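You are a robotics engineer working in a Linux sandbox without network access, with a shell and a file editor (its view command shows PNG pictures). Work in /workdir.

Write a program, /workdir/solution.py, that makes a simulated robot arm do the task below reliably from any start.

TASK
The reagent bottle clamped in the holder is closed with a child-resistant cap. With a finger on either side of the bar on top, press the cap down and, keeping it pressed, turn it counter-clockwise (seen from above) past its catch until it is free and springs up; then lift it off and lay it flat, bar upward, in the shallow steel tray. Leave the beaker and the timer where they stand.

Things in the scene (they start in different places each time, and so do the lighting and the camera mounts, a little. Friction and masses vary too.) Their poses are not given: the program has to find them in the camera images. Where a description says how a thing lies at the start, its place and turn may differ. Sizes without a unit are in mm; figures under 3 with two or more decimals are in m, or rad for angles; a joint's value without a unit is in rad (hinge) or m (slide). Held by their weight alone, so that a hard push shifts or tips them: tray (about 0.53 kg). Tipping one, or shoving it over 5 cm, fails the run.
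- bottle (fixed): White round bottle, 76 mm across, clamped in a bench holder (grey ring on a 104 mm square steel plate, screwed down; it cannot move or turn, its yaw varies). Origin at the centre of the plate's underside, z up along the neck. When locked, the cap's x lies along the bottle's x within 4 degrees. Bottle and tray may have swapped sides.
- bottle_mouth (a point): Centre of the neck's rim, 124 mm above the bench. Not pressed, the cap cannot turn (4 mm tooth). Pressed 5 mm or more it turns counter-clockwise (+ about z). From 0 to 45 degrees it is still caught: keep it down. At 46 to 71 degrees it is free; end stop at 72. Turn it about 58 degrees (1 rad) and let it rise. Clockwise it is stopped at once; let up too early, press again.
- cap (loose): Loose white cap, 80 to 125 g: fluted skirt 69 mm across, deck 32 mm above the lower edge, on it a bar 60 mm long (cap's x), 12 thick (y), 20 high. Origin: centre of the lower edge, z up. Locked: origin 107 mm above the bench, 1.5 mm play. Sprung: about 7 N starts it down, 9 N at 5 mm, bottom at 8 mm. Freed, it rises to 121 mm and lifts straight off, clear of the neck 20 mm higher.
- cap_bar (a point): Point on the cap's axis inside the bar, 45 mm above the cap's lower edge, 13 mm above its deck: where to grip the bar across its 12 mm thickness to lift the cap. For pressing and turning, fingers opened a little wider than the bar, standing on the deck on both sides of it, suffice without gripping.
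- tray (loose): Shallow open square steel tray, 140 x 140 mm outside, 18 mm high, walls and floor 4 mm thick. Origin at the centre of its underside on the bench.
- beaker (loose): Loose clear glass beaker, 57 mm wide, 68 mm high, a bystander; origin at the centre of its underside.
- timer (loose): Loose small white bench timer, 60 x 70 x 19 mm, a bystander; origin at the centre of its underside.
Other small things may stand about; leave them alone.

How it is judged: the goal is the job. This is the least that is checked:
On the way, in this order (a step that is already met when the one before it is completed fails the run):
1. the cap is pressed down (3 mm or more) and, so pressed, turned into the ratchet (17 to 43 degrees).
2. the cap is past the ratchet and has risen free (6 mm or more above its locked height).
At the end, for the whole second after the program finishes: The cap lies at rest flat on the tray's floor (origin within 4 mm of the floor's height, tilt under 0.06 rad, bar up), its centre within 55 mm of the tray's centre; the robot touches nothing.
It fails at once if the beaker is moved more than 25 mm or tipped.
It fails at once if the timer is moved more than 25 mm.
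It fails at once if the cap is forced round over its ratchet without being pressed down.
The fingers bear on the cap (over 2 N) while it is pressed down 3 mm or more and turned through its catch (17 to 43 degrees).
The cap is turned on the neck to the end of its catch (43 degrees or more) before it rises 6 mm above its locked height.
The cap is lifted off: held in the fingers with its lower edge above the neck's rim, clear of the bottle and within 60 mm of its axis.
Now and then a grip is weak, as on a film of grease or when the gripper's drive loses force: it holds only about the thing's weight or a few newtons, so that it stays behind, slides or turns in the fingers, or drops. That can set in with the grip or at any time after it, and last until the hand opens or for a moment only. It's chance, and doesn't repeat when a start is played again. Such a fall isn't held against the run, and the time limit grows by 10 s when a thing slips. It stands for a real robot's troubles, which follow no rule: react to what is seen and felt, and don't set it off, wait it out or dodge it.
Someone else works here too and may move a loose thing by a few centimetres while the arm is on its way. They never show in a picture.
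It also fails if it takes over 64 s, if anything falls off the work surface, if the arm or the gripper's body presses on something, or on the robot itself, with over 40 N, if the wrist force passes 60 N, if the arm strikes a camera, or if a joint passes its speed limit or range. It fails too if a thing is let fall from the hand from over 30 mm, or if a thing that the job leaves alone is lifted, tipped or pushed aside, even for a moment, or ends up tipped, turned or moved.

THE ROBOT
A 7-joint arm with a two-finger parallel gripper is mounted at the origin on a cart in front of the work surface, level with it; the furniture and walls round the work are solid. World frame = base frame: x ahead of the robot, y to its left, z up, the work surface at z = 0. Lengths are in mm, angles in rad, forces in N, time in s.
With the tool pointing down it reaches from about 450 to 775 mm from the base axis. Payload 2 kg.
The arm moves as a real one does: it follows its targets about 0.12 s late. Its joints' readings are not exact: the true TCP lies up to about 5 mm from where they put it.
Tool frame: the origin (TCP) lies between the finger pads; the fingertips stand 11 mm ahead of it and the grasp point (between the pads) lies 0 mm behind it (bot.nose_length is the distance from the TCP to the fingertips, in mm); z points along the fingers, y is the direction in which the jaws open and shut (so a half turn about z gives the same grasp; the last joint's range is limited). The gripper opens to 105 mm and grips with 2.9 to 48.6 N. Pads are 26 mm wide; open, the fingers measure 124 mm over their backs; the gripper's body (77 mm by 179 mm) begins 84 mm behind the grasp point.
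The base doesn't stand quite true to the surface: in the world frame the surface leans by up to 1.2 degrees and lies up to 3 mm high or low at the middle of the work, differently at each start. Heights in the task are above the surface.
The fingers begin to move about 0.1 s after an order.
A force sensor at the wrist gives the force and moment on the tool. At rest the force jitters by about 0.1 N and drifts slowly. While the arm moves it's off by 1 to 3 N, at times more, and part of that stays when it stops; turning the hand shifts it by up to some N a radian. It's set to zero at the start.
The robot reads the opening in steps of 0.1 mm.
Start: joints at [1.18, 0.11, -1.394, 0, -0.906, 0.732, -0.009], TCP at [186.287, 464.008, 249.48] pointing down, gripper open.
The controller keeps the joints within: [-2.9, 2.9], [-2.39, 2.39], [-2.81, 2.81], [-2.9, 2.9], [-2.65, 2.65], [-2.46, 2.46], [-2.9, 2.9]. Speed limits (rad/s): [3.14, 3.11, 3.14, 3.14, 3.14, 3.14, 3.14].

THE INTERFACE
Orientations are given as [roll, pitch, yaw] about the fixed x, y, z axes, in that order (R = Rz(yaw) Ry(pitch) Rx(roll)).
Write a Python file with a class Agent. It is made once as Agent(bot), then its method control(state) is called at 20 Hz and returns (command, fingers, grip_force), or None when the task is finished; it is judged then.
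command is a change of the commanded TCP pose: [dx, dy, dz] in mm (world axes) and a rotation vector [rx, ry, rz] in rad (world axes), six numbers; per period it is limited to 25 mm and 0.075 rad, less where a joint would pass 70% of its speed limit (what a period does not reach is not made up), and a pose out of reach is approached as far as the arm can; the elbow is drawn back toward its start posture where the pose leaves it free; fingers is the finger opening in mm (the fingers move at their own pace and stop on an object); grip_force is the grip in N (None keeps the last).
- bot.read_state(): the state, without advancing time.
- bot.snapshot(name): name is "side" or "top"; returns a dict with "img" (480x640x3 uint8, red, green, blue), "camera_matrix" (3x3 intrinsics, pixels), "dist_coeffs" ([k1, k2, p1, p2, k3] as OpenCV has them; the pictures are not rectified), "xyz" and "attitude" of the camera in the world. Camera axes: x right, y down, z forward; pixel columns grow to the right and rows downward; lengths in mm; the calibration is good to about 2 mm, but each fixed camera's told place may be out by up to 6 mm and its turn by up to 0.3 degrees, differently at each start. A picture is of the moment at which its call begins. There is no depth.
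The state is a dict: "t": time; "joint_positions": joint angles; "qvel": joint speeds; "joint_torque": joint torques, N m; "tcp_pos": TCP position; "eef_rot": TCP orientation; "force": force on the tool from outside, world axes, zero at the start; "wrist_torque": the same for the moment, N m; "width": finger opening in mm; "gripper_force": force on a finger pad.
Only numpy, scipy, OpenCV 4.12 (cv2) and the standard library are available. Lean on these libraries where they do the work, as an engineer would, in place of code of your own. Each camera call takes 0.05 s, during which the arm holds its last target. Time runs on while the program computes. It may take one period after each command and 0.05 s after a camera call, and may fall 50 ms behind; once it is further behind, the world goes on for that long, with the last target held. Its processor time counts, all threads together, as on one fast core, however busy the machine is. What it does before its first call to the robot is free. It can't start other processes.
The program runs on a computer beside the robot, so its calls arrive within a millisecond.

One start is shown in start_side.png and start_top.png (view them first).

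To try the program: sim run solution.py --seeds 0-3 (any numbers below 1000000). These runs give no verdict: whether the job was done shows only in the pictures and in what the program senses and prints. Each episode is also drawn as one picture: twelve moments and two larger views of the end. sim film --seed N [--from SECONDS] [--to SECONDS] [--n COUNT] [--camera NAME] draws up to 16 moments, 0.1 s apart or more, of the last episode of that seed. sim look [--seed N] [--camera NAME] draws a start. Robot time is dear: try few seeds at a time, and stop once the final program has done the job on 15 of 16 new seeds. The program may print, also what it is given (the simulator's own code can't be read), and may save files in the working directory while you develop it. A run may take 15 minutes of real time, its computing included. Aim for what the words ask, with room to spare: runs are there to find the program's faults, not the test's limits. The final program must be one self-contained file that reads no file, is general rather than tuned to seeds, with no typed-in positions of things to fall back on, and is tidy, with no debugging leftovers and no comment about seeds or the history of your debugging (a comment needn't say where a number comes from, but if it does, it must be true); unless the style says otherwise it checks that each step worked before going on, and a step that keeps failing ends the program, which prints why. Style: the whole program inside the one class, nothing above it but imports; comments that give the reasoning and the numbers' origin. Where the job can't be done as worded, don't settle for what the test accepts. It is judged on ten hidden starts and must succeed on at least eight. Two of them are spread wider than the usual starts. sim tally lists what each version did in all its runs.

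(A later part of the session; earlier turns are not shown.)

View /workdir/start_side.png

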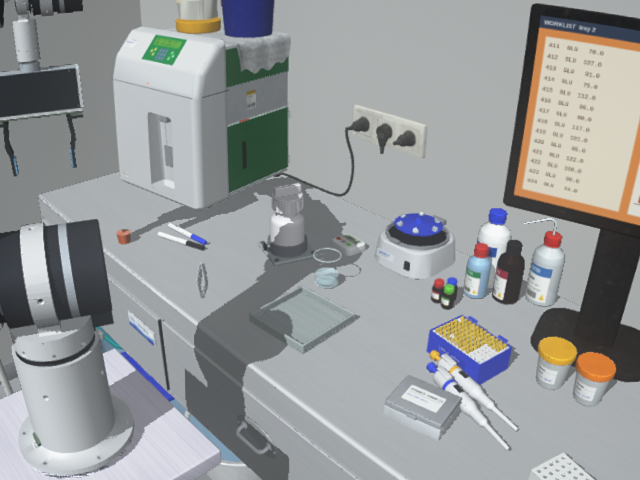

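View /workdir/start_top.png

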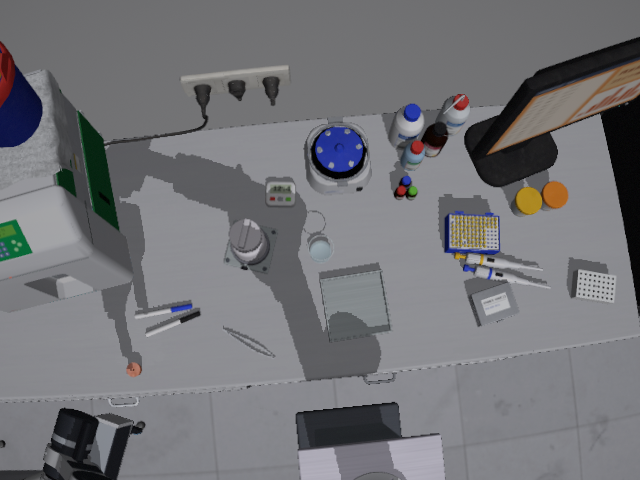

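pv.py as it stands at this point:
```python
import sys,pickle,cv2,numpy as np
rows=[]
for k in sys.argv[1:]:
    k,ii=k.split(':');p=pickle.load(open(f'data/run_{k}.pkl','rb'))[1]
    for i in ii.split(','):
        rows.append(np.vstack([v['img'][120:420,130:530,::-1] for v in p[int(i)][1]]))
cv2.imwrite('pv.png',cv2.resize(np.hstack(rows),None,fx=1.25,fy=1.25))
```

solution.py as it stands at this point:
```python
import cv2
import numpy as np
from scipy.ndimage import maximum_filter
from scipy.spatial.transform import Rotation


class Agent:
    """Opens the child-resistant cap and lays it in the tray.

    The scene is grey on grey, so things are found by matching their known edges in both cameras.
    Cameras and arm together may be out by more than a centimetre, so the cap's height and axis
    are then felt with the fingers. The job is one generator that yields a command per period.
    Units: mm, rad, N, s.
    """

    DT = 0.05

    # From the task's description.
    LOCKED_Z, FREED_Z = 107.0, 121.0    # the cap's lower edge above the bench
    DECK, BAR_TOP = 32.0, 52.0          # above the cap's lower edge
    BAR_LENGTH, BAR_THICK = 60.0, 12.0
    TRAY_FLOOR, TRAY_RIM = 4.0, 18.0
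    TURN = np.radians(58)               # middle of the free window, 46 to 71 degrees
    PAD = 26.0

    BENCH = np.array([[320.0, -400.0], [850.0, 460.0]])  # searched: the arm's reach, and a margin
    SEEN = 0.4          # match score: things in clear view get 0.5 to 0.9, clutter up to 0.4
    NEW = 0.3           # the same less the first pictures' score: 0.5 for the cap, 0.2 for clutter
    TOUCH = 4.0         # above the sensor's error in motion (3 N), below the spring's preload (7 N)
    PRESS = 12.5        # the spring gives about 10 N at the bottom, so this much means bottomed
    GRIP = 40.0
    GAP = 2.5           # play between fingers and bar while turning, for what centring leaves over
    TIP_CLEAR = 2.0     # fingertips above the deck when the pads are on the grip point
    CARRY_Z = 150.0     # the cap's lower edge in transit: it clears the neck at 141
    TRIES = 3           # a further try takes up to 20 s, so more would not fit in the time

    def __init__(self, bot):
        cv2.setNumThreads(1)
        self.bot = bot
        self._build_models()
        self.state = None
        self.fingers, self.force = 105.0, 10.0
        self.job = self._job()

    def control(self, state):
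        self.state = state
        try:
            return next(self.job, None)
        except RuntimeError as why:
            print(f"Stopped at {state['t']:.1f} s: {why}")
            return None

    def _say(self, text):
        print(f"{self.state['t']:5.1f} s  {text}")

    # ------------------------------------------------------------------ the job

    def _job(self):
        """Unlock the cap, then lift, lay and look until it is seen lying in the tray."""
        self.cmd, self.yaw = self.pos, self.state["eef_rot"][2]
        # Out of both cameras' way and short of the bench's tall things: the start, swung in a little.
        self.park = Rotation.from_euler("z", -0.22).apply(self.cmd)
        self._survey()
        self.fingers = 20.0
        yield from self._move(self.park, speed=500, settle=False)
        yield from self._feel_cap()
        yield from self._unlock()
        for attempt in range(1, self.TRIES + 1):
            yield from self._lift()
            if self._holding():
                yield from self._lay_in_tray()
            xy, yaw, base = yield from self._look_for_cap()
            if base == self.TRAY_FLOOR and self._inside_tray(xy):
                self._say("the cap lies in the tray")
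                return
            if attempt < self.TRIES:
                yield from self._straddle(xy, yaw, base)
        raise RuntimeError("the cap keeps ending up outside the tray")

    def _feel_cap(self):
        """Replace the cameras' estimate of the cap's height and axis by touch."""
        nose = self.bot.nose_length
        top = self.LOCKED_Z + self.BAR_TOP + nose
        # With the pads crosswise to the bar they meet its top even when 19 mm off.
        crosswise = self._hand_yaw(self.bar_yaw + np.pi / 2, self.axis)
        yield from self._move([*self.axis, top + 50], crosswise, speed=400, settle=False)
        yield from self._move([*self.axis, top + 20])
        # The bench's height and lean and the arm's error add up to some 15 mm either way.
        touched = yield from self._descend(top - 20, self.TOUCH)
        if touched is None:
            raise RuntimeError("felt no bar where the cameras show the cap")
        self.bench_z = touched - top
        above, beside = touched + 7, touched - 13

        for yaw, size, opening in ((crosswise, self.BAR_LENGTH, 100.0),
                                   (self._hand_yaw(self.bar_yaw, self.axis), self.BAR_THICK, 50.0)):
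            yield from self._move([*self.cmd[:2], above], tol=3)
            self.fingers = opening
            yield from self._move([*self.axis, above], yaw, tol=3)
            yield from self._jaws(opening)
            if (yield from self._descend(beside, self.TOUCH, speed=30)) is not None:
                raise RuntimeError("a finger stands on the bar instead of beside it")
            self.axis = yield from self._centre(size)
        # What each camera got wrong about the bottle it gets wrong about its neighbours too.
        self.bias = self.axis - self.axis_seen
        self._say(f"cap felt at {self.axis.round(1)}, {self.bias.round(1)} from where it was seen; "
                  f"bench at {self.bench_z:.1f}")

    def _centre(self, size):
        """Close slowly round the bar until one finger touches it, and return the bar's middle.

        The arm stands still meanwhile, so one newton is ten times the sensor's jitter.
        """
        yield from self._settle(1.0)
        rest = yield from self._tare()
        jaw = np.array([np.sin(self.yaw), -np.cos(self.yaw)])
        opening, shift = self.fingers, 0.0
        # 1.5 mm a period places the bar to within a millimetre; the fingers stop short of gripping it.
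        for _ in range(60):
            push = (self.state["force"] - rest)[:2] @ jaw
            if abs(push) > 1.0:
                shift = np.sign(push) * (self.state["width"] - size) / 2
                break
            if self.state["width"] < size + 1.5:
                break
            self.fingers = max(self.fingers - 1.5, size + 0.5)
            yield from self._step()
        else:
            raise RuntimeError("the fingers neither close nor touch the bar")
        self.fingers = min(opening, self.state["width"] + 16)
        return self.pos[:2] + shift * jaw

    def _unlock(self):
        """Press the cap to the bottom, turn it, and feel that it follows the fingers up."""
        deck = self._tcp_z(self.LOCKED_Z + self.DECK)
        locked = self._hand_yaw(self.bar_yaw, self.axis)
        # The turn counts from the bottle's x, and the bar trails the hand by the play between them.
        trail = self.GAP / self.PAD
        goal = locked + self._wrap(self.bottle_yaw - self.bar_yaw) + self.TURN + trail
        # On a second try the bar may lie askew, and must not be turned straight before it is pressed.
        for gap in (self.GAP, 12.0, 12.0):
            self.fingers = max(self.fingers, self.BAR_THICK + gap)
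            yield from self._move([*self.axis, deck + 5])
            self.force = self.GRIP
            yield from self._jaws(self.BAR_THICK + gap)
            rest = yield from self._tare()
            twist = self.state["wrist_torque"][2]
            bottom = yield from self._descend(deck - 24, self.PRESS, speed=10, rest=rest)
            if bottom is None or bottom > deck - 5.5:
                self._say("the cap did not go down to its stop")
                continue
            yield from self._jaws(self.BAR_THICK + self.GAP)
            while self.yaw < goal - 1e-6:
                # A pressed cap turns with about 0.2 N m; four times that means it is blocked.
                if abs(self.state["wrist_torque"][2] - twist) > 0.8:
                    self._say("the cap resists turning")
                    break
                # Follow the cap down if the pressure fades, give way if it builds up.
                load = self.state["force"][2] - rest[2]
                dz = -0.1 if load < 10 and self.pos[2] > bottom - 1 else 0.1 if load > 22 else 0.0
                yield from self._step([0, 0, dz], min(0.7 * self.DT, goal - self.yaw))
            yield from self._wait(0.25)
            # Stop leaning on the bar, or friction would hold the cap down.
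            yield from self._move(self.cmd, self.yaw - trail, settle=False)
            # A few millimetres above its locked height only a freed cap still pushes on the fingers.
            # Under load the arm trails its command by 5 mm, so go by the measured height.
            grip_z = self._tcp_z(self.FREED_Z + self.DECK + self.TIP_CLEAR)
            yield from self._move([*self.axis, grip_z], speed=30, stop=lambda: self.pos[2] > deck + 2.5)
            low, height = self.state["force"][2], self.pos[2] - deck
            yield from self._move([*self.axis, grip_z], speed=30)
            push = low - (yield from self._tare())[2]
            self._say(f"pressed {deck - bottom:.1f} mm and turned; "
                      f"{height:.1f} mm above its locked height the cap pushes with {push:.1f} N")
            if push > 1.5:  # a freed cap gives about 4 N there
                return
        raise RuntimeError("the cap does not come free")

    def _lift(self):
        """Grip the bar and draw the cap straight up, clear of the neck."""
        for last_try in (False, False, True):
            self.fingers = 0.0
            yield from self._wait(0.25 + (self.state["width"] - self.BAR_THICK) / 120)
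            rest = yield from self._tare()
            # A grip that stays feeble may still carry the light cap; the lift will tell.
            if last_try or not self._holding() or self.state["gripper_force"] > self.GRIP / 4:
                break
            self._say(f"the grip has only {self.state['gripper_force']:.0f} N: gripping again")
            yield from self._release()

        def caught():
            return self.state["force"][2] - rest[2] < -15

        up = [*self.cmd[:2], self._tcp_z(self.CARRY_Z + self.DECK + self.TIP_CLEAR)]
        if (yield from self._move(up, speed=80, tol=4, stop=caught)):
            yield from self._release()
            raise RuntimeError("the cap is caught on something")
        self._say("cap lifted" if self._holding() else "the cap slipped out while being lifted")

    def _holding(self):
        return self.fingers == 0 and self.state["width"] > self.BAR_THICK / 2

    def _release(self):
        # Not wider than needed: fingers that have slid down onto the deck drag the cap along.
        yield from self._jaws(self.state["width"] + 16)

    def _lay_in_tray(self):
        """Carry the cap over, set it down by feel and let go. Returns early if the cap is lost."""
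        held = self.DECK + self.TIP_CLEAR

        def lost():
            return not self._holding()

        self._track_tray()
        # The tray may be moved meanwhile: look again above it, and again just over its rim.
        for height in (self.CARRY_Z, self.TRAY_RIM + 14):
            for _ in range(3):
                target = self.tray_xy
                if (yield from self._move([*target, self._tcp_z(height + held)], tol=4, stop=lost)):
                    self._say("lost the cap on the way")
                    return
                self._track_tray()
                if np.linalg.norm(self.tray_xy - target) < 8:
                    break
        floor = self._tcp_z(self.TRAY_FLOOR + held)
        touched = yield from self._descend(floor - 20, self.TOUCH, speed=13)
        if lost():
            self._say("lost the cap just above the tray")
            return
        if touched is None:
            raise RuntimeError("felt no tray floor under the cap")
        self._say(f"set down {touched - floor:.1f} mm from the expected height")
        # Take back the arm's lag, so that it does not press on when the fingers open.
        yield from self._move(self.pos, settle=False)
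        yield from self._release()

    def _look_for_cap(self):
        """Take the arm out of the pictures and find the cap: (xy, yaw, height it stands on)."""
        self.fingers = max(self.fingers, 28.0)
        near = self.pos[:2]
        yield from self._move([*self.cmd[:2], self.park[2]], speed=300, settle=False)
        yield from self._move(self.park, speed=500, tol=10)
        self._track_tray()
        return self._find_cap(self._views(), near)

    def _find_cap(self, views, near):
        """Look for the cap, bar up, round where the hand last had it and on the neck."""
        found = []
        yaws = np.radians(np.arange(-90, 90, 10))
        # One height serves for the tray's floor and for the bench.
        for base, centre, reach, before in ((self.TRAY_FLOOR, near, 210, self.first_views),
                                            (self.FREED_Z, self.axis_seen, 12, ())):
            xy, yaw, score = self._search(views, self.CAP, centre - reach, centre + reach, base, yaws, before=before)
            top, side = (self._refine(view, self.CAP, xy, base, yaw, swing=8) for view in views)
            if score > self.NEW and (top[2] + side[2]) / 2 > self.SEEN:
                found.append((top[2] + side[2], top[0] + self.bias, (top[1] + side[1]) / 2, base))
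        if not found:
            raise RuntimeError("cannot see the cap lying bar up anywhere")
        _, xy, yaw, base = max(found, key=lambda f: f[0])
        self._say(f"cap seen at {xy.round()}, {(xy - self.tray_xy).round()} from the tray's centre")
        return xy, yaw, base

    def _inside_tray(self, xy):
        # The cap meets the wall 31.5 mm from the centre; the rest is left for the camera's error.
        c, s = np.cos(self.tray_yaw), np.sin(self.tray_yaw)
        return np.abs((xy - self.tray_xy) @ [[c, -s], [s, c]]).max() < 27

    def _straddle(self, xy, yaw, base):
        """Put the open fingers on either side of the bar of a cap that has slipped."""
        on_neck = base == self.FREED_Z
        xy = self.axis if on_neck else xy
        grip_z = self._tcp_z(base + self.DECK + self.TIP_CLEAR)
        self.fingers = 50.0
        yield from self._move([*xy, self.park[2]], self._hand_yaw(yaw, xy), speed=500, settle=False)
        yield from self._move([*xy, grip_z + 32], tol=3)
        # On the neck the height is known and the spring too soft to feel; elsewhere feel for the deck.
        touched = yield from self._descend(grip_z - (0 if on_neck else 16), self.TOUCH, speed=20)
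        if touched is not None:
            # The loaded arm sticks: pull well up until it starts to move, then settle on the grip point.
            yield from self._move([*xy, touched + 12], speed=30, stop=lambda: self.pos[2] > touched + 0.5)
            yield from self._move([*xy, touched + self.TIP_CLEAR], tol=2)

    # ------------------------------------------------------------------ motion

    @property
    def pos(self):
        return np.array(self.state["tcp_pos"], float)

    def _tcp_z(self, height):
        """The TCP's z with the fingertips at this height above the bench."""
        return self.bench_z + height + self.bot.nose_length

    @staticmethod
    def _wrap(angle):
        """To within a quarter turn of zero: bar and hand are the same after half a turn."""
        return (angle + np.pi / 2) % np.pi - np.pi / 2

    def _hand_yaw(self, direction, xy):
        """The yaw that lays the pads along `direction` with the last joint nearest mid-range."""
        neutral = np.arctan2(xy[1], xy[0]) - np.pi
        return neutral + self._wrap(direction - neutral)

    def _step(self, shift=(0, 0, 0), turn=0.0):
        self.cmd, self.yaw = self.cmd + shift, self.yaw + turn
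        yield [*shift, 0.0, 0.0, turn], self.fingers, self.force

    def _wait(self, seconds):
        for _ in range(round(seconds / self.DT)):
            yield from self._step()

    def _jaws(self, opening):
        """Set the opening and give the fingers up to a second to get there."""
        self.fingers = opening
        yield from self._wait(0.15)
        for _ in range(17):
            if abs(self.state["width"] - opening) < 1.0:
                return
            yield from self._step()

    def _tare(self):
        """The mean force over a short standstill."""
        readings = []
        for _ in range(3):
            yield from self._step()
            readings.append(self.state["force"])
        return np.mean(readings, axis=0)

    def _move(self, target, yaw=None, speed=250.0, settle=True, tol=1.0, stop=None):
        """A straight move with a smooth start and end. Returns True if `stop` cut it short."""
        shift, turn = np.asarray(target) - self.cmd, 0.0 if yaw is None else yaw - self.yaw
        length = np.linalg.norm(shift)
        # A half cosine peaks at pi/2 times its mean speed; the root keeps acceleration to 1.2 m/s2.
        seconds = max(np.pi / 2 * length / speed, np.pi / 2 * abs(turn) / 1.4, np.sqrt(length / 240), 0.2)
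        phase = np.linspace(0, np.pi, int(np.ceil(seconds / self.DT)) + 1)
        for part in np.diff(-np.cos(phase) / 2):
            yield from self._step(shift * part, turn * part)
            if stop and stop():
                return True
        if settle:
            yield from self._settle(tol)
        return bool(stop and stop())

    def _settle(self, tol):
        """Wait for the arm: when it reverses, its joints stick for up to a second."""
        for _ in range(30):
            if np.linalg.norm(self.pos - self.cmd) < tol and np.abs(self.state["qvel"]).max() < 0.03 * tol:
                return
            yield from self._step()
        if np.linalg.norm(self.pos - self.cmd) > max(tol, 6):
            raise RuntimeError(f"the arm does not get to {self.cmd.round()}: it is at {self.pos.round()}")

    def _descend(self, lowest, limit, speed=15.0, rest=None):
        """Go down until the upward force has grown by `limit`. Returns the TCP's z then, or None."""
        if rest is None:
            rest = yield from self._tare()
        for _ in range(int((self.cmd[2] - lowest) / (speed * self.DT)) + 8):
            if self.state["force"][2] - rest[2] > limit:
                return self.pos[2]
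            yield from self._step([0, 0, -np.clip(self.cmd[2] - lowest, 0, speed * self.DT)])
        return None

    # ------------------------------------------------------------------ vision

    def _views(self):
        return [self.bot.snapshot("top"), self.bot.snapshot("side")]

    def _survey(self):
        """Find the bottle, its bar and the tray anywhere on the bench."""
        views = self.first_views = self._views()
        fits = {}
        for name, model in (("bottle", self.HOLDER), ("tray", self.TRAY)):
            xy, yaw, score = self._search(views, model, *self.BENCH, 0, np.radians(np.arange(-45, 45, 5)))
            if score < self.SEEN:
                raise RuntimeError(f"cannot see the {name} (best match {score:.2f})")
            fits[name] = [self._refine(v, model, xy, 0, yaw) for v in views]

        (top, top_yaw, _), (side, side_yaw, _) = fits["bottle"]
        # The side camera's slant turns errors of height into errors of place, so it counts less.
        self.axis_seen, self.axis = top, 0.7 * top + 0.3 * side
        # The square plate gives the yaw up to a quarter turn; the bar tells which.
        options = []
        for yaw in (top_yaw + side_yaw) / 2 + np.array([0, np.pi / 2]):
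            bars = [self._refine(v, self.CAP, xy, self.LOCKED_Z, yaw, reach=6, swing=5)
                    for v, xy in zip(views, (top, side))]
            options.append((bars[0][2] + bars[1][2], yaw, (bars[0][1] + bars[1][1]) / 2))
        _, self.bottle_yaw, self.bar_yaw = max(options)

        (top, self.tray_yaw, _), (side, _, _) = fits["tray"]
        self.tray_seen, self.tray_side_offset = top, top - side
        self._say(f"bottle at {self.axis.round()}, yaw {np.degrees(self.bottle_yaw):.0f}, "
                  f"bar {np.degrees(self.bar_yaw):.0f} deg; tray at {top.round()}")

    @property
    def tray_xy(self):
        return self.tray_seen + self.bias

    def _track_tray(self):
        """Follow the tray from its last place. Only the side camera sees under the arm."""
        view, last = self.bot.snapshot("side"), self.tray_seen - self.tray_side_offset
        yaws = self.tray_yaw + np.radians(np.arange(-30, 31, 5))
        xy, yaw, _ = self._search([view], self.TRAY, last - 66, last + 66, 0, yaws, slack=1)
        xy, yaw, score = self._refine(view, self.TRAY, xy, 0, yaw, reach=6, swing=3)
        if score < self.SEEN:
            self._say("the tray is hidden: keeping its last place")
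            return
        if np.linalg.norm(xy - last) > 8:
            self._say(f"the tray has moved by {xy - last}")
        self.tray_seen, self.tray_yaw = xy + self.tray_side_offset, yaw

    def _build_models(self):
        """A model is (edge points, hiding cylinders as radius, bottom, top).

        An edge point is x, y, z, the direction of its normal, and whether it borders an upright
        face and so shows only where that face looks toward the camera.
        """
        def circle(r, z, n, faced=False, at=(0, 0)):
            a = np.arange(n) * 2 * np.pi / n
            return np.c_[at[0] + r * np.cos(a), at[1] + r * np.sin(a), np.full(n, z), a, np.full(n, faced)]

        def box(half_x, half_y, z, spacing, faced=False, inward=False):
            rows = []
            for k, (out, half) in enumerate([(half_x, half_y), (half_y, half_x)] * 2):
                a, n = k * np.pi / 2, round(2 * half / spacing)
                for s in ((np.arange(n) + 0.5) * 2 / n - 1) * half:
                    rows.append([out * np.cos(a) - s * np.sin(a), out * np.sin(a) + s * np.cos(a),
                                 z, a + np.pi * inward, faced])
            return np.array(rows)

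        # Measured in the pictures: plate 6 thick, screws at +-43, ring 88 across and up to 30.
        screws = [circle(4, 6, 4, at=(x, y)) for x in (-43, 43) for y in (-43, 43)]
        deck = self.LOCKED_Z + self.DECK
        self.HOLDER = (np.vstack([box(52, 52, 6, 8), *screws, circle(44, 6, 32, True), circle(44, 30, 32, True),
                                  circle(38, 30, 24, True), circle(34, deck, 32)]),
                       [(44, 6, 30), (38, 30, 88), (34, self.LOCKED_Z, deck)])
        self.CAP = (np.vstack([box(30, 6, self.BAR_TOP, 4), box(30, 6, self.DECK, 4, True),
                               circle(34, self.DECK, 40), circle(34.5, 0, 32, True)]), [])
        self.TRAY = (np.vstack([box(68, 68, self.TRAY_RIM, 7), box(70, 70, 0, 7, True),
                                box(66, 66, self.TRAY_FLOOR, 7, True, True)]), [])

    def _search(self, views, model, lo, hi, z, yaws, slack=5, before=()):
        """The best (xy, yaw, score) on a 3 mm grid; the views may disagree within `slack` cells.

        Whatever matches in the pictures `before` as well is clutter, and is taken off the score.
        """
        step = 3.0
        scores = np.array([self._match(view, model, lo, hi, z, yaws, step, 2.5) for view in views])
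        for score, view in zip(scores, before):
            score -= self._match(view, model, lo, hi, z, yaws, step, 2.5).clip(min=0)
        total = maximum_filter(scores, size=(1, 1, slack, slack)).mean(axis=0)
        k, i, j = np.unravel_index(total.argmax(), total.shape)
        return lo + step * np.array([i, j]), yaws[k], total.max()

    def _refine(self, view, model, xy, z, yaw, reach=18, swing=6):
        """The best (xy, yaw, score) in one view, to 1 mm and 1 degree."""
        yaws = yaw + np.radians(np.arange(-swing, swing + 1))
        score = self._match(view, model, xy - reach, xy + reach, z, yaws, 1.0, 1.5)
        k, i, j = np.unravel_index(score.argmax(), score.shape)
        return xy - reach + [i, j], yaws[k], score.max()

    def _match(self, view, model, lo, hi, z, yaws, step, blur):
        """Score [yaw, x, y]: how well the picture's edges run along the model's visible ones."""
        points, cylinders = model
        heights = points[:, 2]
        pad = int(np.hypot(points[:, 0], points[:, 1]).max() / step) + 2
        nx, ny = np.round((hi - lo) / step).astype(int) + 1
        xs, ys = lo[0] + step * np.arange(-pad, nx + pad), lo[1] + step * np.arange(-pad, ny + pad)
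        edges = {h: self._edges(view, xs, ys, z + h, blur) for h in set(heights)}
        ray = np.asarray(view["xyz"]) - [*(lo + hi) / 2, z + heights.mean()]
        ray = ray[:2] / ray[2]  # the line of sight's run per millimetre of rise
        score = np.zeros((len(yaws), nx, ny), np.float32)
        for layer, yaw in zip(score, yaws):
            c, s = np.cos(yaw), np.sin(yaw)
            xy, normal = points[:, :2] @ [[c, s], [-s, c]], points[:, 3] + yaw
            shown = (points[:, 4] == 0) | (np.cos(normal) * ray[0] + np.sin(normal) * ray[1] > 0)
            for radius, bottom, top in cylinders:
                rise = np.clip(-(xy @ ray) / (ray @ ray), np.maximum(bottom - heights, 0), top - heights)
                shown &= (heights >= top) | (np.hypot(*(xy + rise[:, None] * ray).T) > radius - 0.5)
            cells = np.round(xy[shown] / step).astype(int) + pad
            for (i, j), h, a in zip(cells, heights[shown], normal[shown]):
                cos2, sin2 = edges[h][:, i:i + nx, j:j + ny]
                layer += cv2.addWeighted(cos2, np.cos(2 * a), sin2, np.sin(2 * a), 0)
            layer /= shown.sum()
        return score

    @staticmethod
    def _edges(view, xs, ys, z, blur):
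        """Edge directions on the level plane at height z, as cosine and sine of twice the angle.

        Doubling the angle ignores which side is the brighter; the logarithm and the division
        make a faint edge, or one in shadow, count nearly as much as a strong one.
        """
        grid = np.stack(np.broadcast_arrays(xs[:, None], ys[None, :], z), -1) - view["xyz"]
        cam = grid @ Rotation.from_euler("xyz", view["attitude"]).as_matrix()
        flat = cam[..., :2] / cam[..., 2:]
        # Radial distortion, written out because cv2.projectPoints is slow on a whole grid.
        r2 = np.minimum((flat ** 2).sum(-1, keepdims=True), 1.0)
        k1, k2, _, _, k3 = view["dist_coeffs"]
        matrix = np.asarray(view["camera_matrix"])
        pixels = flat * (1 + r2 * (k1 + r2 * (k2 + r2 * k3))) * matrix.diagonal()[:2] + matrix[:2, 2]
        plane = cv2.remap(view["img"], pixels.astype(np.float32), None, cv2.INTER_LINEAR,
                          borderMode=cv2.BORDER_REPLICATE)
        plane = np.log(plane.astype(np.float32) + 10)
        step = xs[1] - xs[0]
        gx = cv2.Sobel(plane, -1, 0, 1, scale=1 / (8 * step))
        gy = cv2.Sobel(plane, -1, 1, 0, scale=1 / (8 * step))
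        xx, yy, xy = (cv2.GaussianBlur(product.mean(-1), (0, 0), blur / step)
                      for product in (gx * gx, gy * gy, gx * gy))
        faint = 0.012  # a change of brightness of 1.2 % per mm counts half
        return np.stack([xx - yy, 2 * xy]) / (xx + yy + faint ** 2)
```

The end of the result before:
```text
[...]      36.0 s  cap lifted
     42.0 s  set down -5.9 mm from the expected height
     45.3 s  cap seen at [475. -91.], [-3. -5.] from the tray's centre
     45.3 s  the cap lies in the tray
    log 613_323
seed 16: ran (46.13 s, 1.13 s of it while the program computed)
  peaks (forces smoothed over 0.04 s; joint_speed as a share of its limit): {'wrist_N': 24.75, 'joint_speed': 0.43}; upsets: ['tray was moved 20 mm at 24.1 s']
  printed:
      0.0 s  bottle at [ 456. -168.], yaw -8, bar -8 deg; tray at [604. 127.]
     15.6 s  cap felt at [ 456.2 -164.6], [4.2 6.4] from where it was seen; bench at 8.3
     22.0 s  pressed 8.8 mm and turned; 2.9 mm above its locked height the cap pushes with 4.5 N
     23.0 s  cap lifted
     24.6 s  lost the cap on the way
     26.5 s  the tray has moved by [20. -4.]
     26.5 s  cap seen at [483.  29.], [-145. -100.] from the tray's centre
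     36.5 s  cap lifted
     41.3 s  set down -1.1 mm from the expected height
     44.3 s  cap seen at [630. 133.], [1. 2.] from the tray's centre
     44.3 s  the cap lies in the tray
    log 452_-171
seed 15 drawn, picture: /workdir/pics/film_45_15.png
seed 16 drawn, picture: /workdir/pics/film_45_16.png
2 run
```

```bash
cd /workdir; sed -i 's/# What each camera got wrong about the bottle it gets/# What the top camera got wrong about the bottle it gets/' solution.py; sim run solution.py --seeds 1000-1007 | tee f1.log | grep -v drawn
```

```text
seed 1000: ran (32.8 s, 0.65 s of it while the program computed)
  peaks (forces smoothed over 0.04 s; joint_speed as a share of its limit): {'wrist_N': 18.33, 'joint_speed': 0.43}; upsets: ['tray was moved 30 mm at 23.0 s']
  printed:
      0.0 s  bottle at [490. -12.], yaw -16, bar -18 deg; tray at [642. 283.]
     14.4 s  cap felt at [488.5 -12.5], [-3.5 -1.5] from where it was seen; bench at 1.4
     21.1 s  pressed 9.2 mm and turned; 3.5 mm above its locked height the cap pushes with 4.6 N
     22.1 s  cap lifted
     24.3 s  the tray has moved by [-12.  27.]
     28.3 s  set down -2.0 mm from the expected height
     31.2 s  cap seen at [627. 310.], [-0.  3.] from the tray's centre
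     31.2 s  the cap lies in the tray
seed 1001: ran (33.65 s, 0.85 s of it while the program computed)
  peaks (forces smoothed over 0.04 s; joint_speed as a share of its limit): {'wrist_N': 18.75, 'joint_speed': 0.43}; upsets: ['tray was moved 31 mm at 23.9 s']
  printed:
      0.0 s  bottle at [516. 128.], yaw 20, bar 22 deg; tray at [ 457. -151.]
     15.4 s  cap felt at [515.2 128.6], [1.2 4.6] from where it was seen; bench at 3.0
     21.7 s  pressed 8.8 mm and turned; 3.1 mm above its locked height the cap pushes with 4.6 N
     22.7 s  cap lifted
     24.6 s  the tray has moved by [17. 27.]
     28.6 s  set down -1.3 mm from the expected height
     32.0 s  cap seen at [ 473. -122.], [-3. -2.] from the tray's centre
     32.0 s  the cap lies in the tray
seed 1002: ran (33.11 s, 0.41 s of it while the program computed)
  peaks (forces smoothed over 0.04 s; joint_speed as a share of its limit): {'wrist_N': 28.44, 'joint_speed': 0.43}
  printed:
      0.0 s  bottle at [ 430. -158.], yaw -6, bar -6 deg; tray at [625. 140.]
     15.0 s  cap felt at [ 427.4 -152.6], [-2.6  7.4] from where it was seen; bench at 6.6
     21.7 s  pressed 9.0 mm and turned; 3.6 mm above its locked height the cap pushes with 3.8 N
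     22.7 s  cap lifted
     28.5 s  set down -2.0 mm from the expected height
     31.5 s  cap seen at [625. 150.], [3. 2.] from the tray's centre
     31.5 s  the cap lies in the tray
seed 1003: ran (31.01 s, 0.86 s of it while the program computed)
  peaks (forces smoothed over 0.04 s; joint_speed as a share of its limit): {'wrist_N': 17.87, 'joint_speed': 0.44}; upsets: ['tray was moved 34 mm at 2.7 s']
  printed:
      0.0 s  bottle at [522. 124.], yaw 9, bar 11 deg; tray at [514. -40.]
     13.9 s  cap felt at [522.1 118.3], [-0.9 -5.7] from where it was seen; bench at 3.6
     20.7 s  pressed 8.9 mm and turned; 3.0 mm above its locked height the cap pushes with 4.5 N
     21.7 s  cap lifted
     21.7 s  the tray has moved by [-15.  31.]
     26.1 s  set down -0.6 mm from the expected height
     29.3 s  cap seen at [496. -14.], [-2.  1.] from the tray's centre
     29.3 s  the cap lies in the tray
seed 1004: ran (32.89 s, 0.84 s of it while the program computed)
  peaks (forces smoothed over 0.04 s; joint_speed as a share of its limit): {'wrist_N': 20.88, 'joint_speed': 0.43}; upsets: ['tray was moved 32 mm at 22.8 s']
  printed:
      0.0 s  bottle at [464. 107.], yaw -5, bar -8 deg; tray at [ 565. -103.]
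     14.3 s  cap felt at [465.6 112.2], [1.6 5.2] from where it was seen; bench at 0.2
     21.1 s  pressed 8.8 mm and turned; 3.0 mm above its locked height the cap pushes with 4.9 N
     22.1 s  cap lifted
     23.7 s  the tray has moved by [-31. -10.]
     27.7 s  set down -1.2 mm from the expected height
     31.2 s  cap seen at [ 532. -109.], [-3. -2.] from the tray's centre
     31.2 s  the cap lies in the tray
seed 1005: ran (32.4 s, 0.75 s of it while the program computed)
  peaks (forces smoothed over 0.04 s; joint_speed as a share of its limit): {'wrist_N': 18.25, 'joint_speed': 0.45}
  printed:
      0.0 s  bottle at [488. 261.], yaw 8, bar 6 deg; tray at [574. -77.]
     13.9 s  cap felt at [489.8 260.6], [5.8 4.6] from where it was seen; bench at 3.8
     20.4 s  pressed 8.7 mm and turned; 2.9 mm above its locked height the cap pushes with 5.2 N
     21.4 s  cap lifted
     27.4 s  set down -3.8 mm from the expected height
     30.7 s  cap seen at [581. -73.], [ 1. -0.] from the tray's centre
     30.7 s  the cap lies in the tray
seed 1006: ran (32.01 s, 0.86 s of it while the program computed)
  peaks (forces smoothed over 0.04 s; joint_speed as a share of its limit): {'wrist_N': 16.48, 'joint_speed': 0.43}; upsets: ['tray was moved 27 mm at 22.9 s']
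  printed:
      0.0 s  bottle at [459.  -1.], yaw -14, bar -16 deg; tray at [572. 265.]
     14.4 s  cap felt at [459.3  -3.4], [-1.7 -3.4] from where it was seen; bench at -0.1
     20.8 s  pressed 8.9 mm and turned; 3.7 mm above its locked height the cap pushes with 4.3 N
     21.8 s  cap lifted
     23.8 s  the tray has moved by [29. -3.]
     27.4 s  set down 4.3 mm from the expected height
     30.2 s  cap seen at [590. 263.], [-8.  8.] from the tray's centre
     30.2 s  the cap lies in the tray
seed 1007: ran (33.98 s, 0.82 s of it while the program computed)
  peaks (forces smoothed over 0.04 s; joint_speed as a share of its limit): {'wrist_N': 23.83, 'joint_speed': 0.43}; upsets: ['tray was moved 19 mm at 3.0 s']
  printed:
      0.0 s  bottle at [511. -90.], yaw -1, bar 0 deg; tray at [565. 193.]
     15.8 s  cap felt at [511.3 -86.5], [-0.7  4.5] from where it was seen; bench at 1.6
     23.2 s  pressed 9.0 mm and turned; 2.8 mm above its locked height the cap pushes with 4.7 N
     24.2 s  cap lifted
     24.2 s  the tray has moved by [ 8. 16.]
     29.6 s  set down -0.0 mm from the expected height
     32.4 s  cap seen at [568. 216.], [-5.  2.] from the tray's centre
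     32.4 s  the cap lies in the tray
8 run
```

```bash
cd /workdir; sim run solution.py --seeds 1008-1015 | tee f2.log | grep -v drawn; python3 - <<'E'
import re,cv2,numpy as np
P=re.findall(r'seed (\d+) drawn, picture: (\S+)',open('f1.log').read()+open('f2.log').read())
T=[]
for s,p in P:
    im=cv2.imread(p)[675:,600:][130:400,130:490]; im=cv2.resize(im,(480,360),interpolation=cv2.INTER_CUBIC); cv2.putText(im,s,(5,20),0,.7,(0,255,255),2); T.append(im)
print(len(T))
while len(T)%4: T.append(T[0]*0)
cv2.imwrite('ends.png',np.vstack([np.hstack(T[i:i+4]) for i in range(0,len(T),4)]))
E
```

View /workdir/ends.png

```text
seed 1008: ran (33.18 s, 0.98 s of it while the program computed)
  peaks (forces smoothed over 0.04 s; joint_speed as a share of its limit): {'wrist_N': 23.24, 'joint_speed': 0.44}; upsets: ['tray was moved 19 mm at 24.2 s']
  printed:
      0.0 s  bottle at [ 545. -122.], yaw 27, bar 27 deg; tray at [604. 157.]
     15.4 s  cap felt at [ 540.  -122.6], [-9.  -1.6] from where it was seen; bench at 1.8
     22.4 s  pressed 9.1 mm and turned; 3.5 mm above its locked height the cap pushes with 4.1 N
     23.4 s  cap lifted
     25.2 s  the tray has moved by [ 17. -10.]
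     26.6 s  the tray is hidden: keeping its last place
     28.7 s  set down 4.8 mm from the expected height
     31.6 s  cap seen at [609. 146.], [-2.  1.] from the tray's centre
     31.6 s  the cap lies in the tray
seed 1009: ran (31.46 s, 0.96 s of it while the program computed)
  peaks (forces smoothed over 0.04 s; joint_speed as a share of its limit): {'wrist_N': 18.39, 'joint_speed': 0.43}; upsets: ['tray was moved 32 mm at 4.6 s']
  printed:
      0.0 s  bottle at [511. 205.], yaw -12, bar -11 deg; tray at [517.   1.]
     14.0 s  cap felt at [509.3 205.4], [0.3 2.4] from where it was seen; bench at 3.1
     20.5 s  pressed 8.8 mm and turned; 2.7 mm above its locked height the cap pushes with 4.5 N
     21.5 s  cap lifted
     21.5 s  the tray has moved by [-24. -20.]
     26.6 s  set down -2.8 mm from the expected height
     29.8 s  cap seen at [492. -19.], [-2. -3.] from the tray's centre
     29.8 s  the cap lies in the tray
seed 1010: ran (32.42 s, 0.78 s of it while the program computed)
  peaks (forces smoothed over 0.04 s; joint_speed as a share of its limit): {'wrist_N': 17.46, 'joint_speed': 0.43}
  printed:
      0.0 s  bottle at [541. -36.], yaw 4, bar 4 deg; tray at [602. 161.]
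     15.4 s  cap felt at [543.3 -38.1], [ 2.3 -0.1] from where it was seen; bench at 3.6
     22.2 s  pressed 9.1 mm and turned; 3.0 mm above its locked height the cap pushes with 4.7 N
     23.2 s  cap lifted
     27.8 s  set down 2.7 mm from the expected height
     30.8 s  cap seen at [603. 159.], [-1. -1.] from the tray's centre
     30.8 s  the cap lies in the tray
seed 1011: ran (32.36 s, 0.51 s of it while the program computed)
  peaks (forces smoothed over 0.04 s; joint_speed as a share of its limit): {'wrist_N': 20.68, 'joint_speed': 0.43}; upsets: ['tray was moved 32 mm at 23.4 s']
  printed:
      0.0 s  bottle at [468. -66.], yaw -24, bar -25 deg; tray at [636. 318.]
     14.1 s  cap felt at [461.3 -66.4], [-8.7 -1.4] from where it was seen; bench at 1.6
     20.6 s  pressed 8.9 mm and turned; 3.6 mm above its locked height the cap pushes with 4.6 N
     21.6 s  cap lifted
     24.3 s  the tray has moved by [-32. -11.]
     27.9 s  set down 4.9 mm from the expected height
     30.7 s  cap seen at [600. 305.], [ 3. -2.] from the tray's centre
     30.7 s  the cap lies in the tray
seed 1012: ran (31.57 s, 0.92 s of it while the program computed)
  peaks (forces smoothed over 0.04 s; joint_speed as a share of its limit): {'wrist_N': 25.8, 'joint_speed': 0.45}
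  printed:
      0.0 s  bottle at [614. 230.], yaw 20, bar 20 deg; tray at [586.   6.]
     13.8 s  cap felt at [604.8 226.2], [-7.2  1.2] from where it was seen; bench at 4.6
     20.9 s  pressed 9.0 mm and turned; 2.9 mm above its locked height the cap pushes with 4.0 N
     21.9 s  cap lifted
     26.8 s  set down 0.8 mm from the expected height
     29.9 s  cap seen at [585.  11.], [6. 4.] from the tray's centre
     29.9 s  the cap lies in the tray
seed 1013: ran (34.6 s, 0.8 s of it while the program computed)
  peaks (forces smoothed over 0.04 s; joint_speed as a share of its limit): {'wrist_N': 16.99, 'joint_speed': 0.43}; upsets: ['tray was moved 30 mm at 25.2 s']
  printed:
      0.0 s  bottle at [634. 291.], yaw -5, bar -2 deg; tray at [545. -62.]
     14.4 s  cap felt at [641.2 292. ], [ 3.2 -1. ] from where it was seen; bench at 4.0
     22.6 s  pressed 8.9 mm and turned; 2.5 mm above its locked height the cap pushes with 4.7 N
     23.6 s  cap lifted
     26.0 s  the tray has moved by [29.  6.]
     29.6 s  set down 3.9 mm from the expected height
     32.9 s  cap seen at [578. -56.], [1. 1.] from the tray's centre
     32.9 s  the cap lies in the tray
seed 1014: ran (33.64 s, 0.89 s of it while the program computed)
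  peaks (forces smoothed over 0.04 s; joint_speed as a share of its limit): {'wrist_N': 22.87, 'joint_speed': 0.43}
  printed:
      0.0 s  bottle at [514. -92.], yaw 29, bar 25 deg; tray at [633. 317.]
     15.5 s  cap felt at [516.5 -89.6], [ 0.5 -1.6] from where it was seen; bench at 1.7
     22.0 s  pressed 8.8 mm and turned; 2.9 mm above its locked height the cap pushes with 4.5 N
     23.0 s  cap lifted
     29.2 s  set down -0.9 mm from the expected height
     32.0 s  cap seen at [631. 317.], [-2.  2.] from the tray's centre
     32.0 s  the cap lies in the tray
seed 1015: ran (32.07 s, 0.77 s of it while the program computed)
  peaks (forces smoothed over 0.04 s; joint_speed as a share of its limit): {'wrist_N': 20.25, 'joint_speed': 0.43}; upsets: ['tray was moved 29 mm at 23.3 s']
  printed:
      0.0 s  bottle at [418. -85.], yaw -23, bar -20 deg; tray at [580. 268.]
     14.2 s  cap felt at [423.8 -92.4], [ 5.8 -9.4] from where it was seen; bench at -1.3
     20.8 s  pressed 8.7 mm and turned; 2.9 mm above its locked height the cap pushes with 5.3 N
     21.8 s  cap lifted
     24.3 s  the tray has moved by [-21.  20.]
     25.7 s  the tray is hidden: keeping its last place
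     27.7 s  set down 7.2 mm from the expected height
     30.4 s  cap seen at [562. 275.], [-1. -0.] from the tray's centre
     30.4 s  the cap lies in the tray
8 run
16
```

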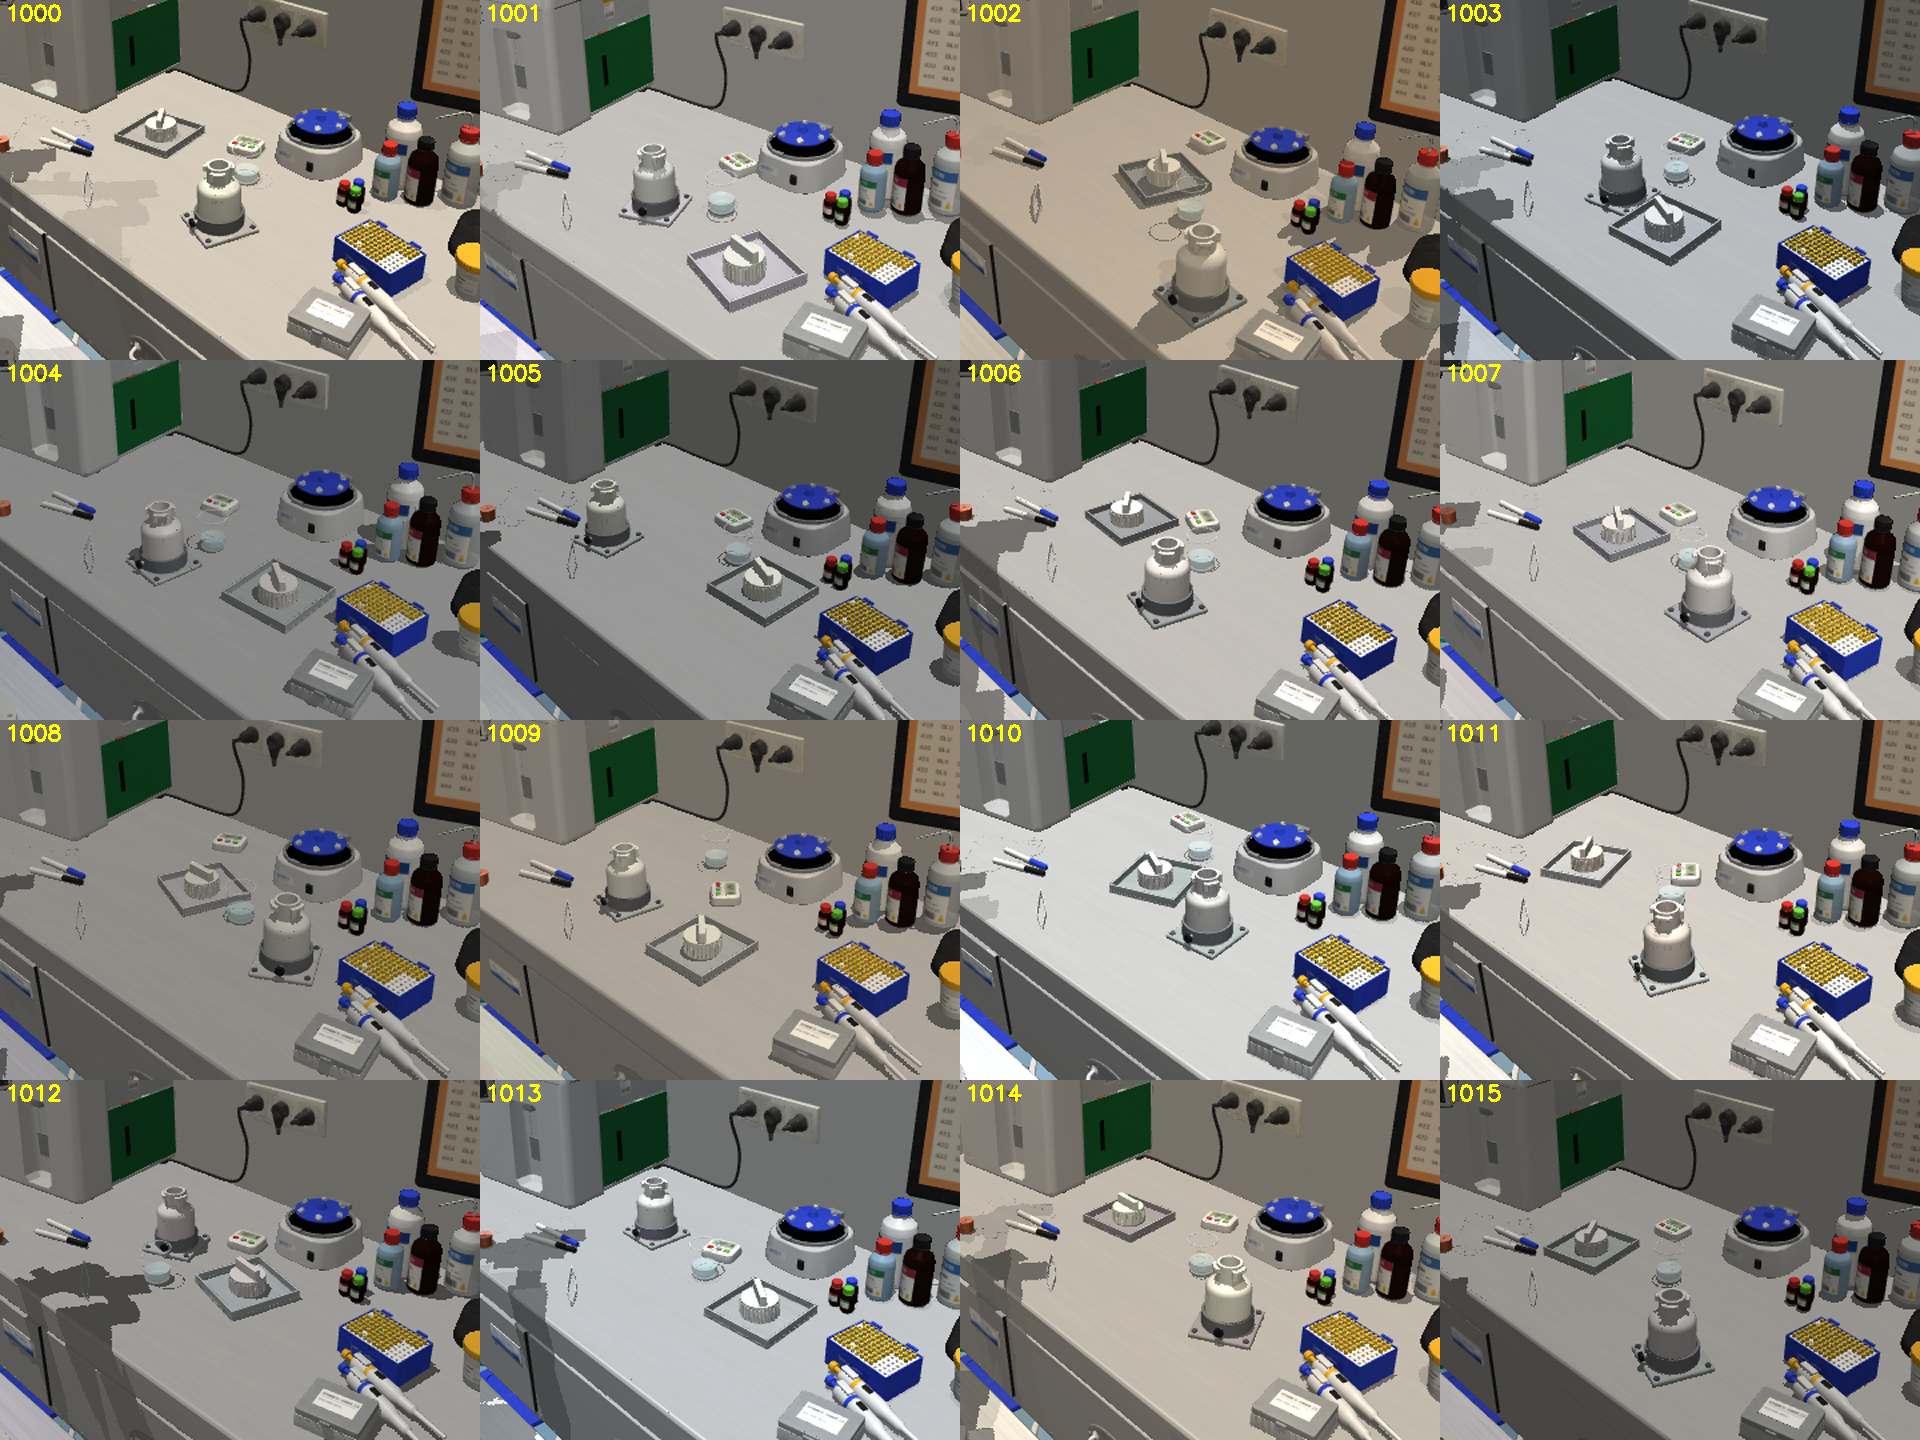

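```bash
cd /workdir; sim tally | tail -20; grep -n -i -E "seed|debug|open\(|pickle" solution.py; rm -rf dbg.py i1.py e1.py __pycache__; head -7 solution.py
```

```text
version 1, cap.py: 4 runs, on seeds 0-3; peak wrist force 0 N, highest fall 0 mm, largest shift of a thing to be left alone 0 mm
version 2, cap.py: 20 runs, on seeds 0-19; peak wrist force 0 N, highest fall 0 mm, largest shift of a thing to be left alone 0 mm
version 3, e1.py: 1 runs, on seeds 6; peak wrist force 17 N, highest fall 0 mm, largest shift of a thing to be left alone 0 mm
version 4, dbg.py: 1 runs, on seeds 6; peak wrist force 18 N, highest fall 0 mm, largest shift of a thing to be left alone 0 mm
version 5, dbg.py: 6 runs, on seeds 0-3,5,12; peak wrist force 19 N, highest fall 0 mm, largest shift of a thing to be left alone 0 mm
version 6, dbg.py: 8 runs, on seeds 0,3-4,7-11; peak wrist force 23 N, highest fall 0 mm, largest shift of a thing to be left alone 0 mm
version 7, dbg.py: 1 runs, on seeds 13; peak wrist force 17 N, highest fall 2 mm, largest shift of a thing to be left alone 0 mm
version 8, dbg.py: 2 runs, on seeds 14-15; peak wrist force 24 N, highest fall 116 mm, largest shift of a thing to be left alone 43 mm
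version 9, dbg.py: 2 runs, on seeds 15-16; peak wrist force 25 N, highest fall 128 mm, largest shift of a thing to be left alone 0 mm
version 10, solution.py as it stands: 16 runs, on seeds 1000-1015; peak wrist force 28 N, highest fall 0 mm, largest shift of a thing to be left alone 0 mm
import cv2
import numpy as np
from scipy.ndimage import maximum_filter
from scipy.spatial.transform import Rotation


class Agent:
```

```bash
cd /workdir; python3 pv.py 606_24:0,-1; sim film --seed 14 --from 23.6 --to 25.1 --n 8 --camera side; python3 -c "
import cv2,numpy as np
im=cv2.imread('pics/film_43_15.png')
T=[im[r*225+90:r*225+190,c*300+90:c*300+210] for r,c in[(1,1),(1,2),(1,3),(2,0),(2,3)]]
cv2.imwrite('z0.png',cv2.resize(np.hstack(T),None,fx=3.2,fy=3.2,interpolation=cv2.INTER_CUBIC))"
```

View /workdir/pv.png

View /workdir/z0.png

```text
picture: /workdir/pics/part_0_14.png
```

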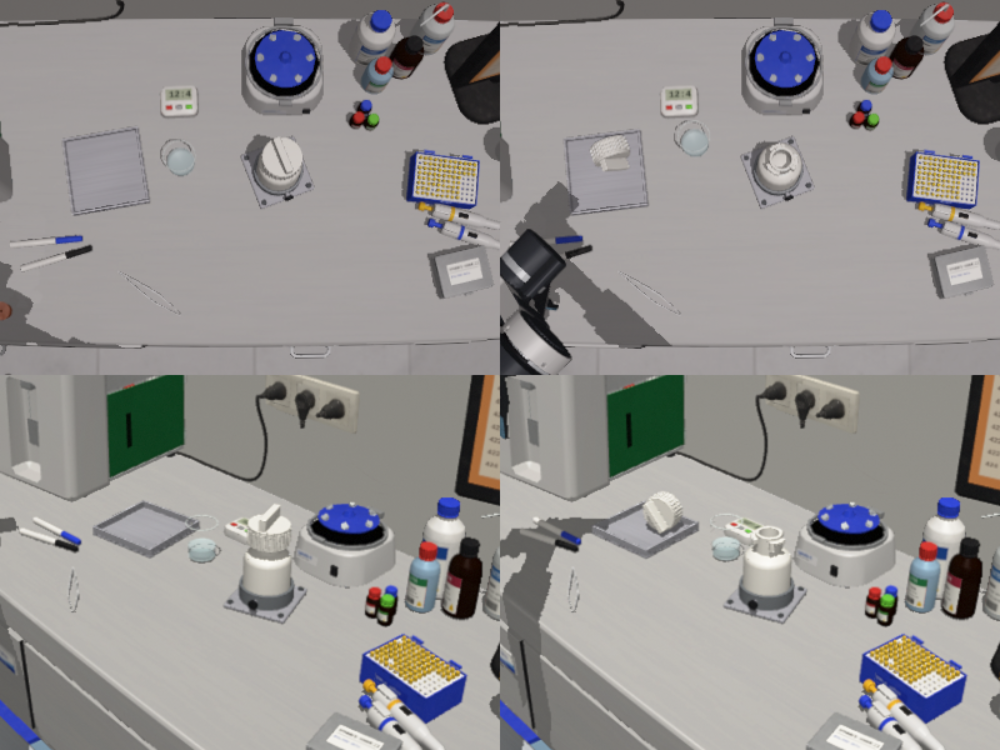

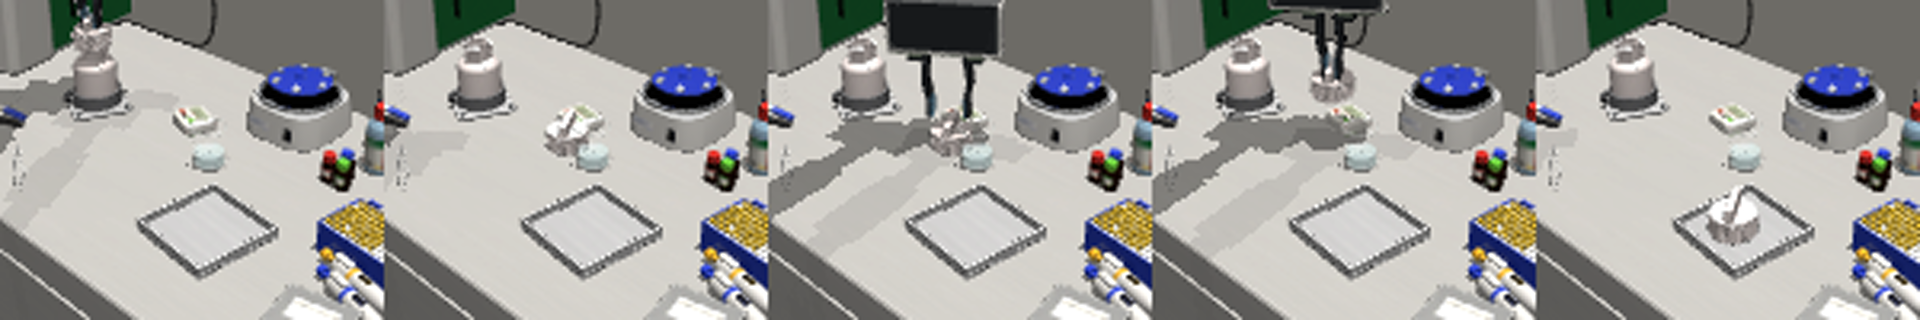

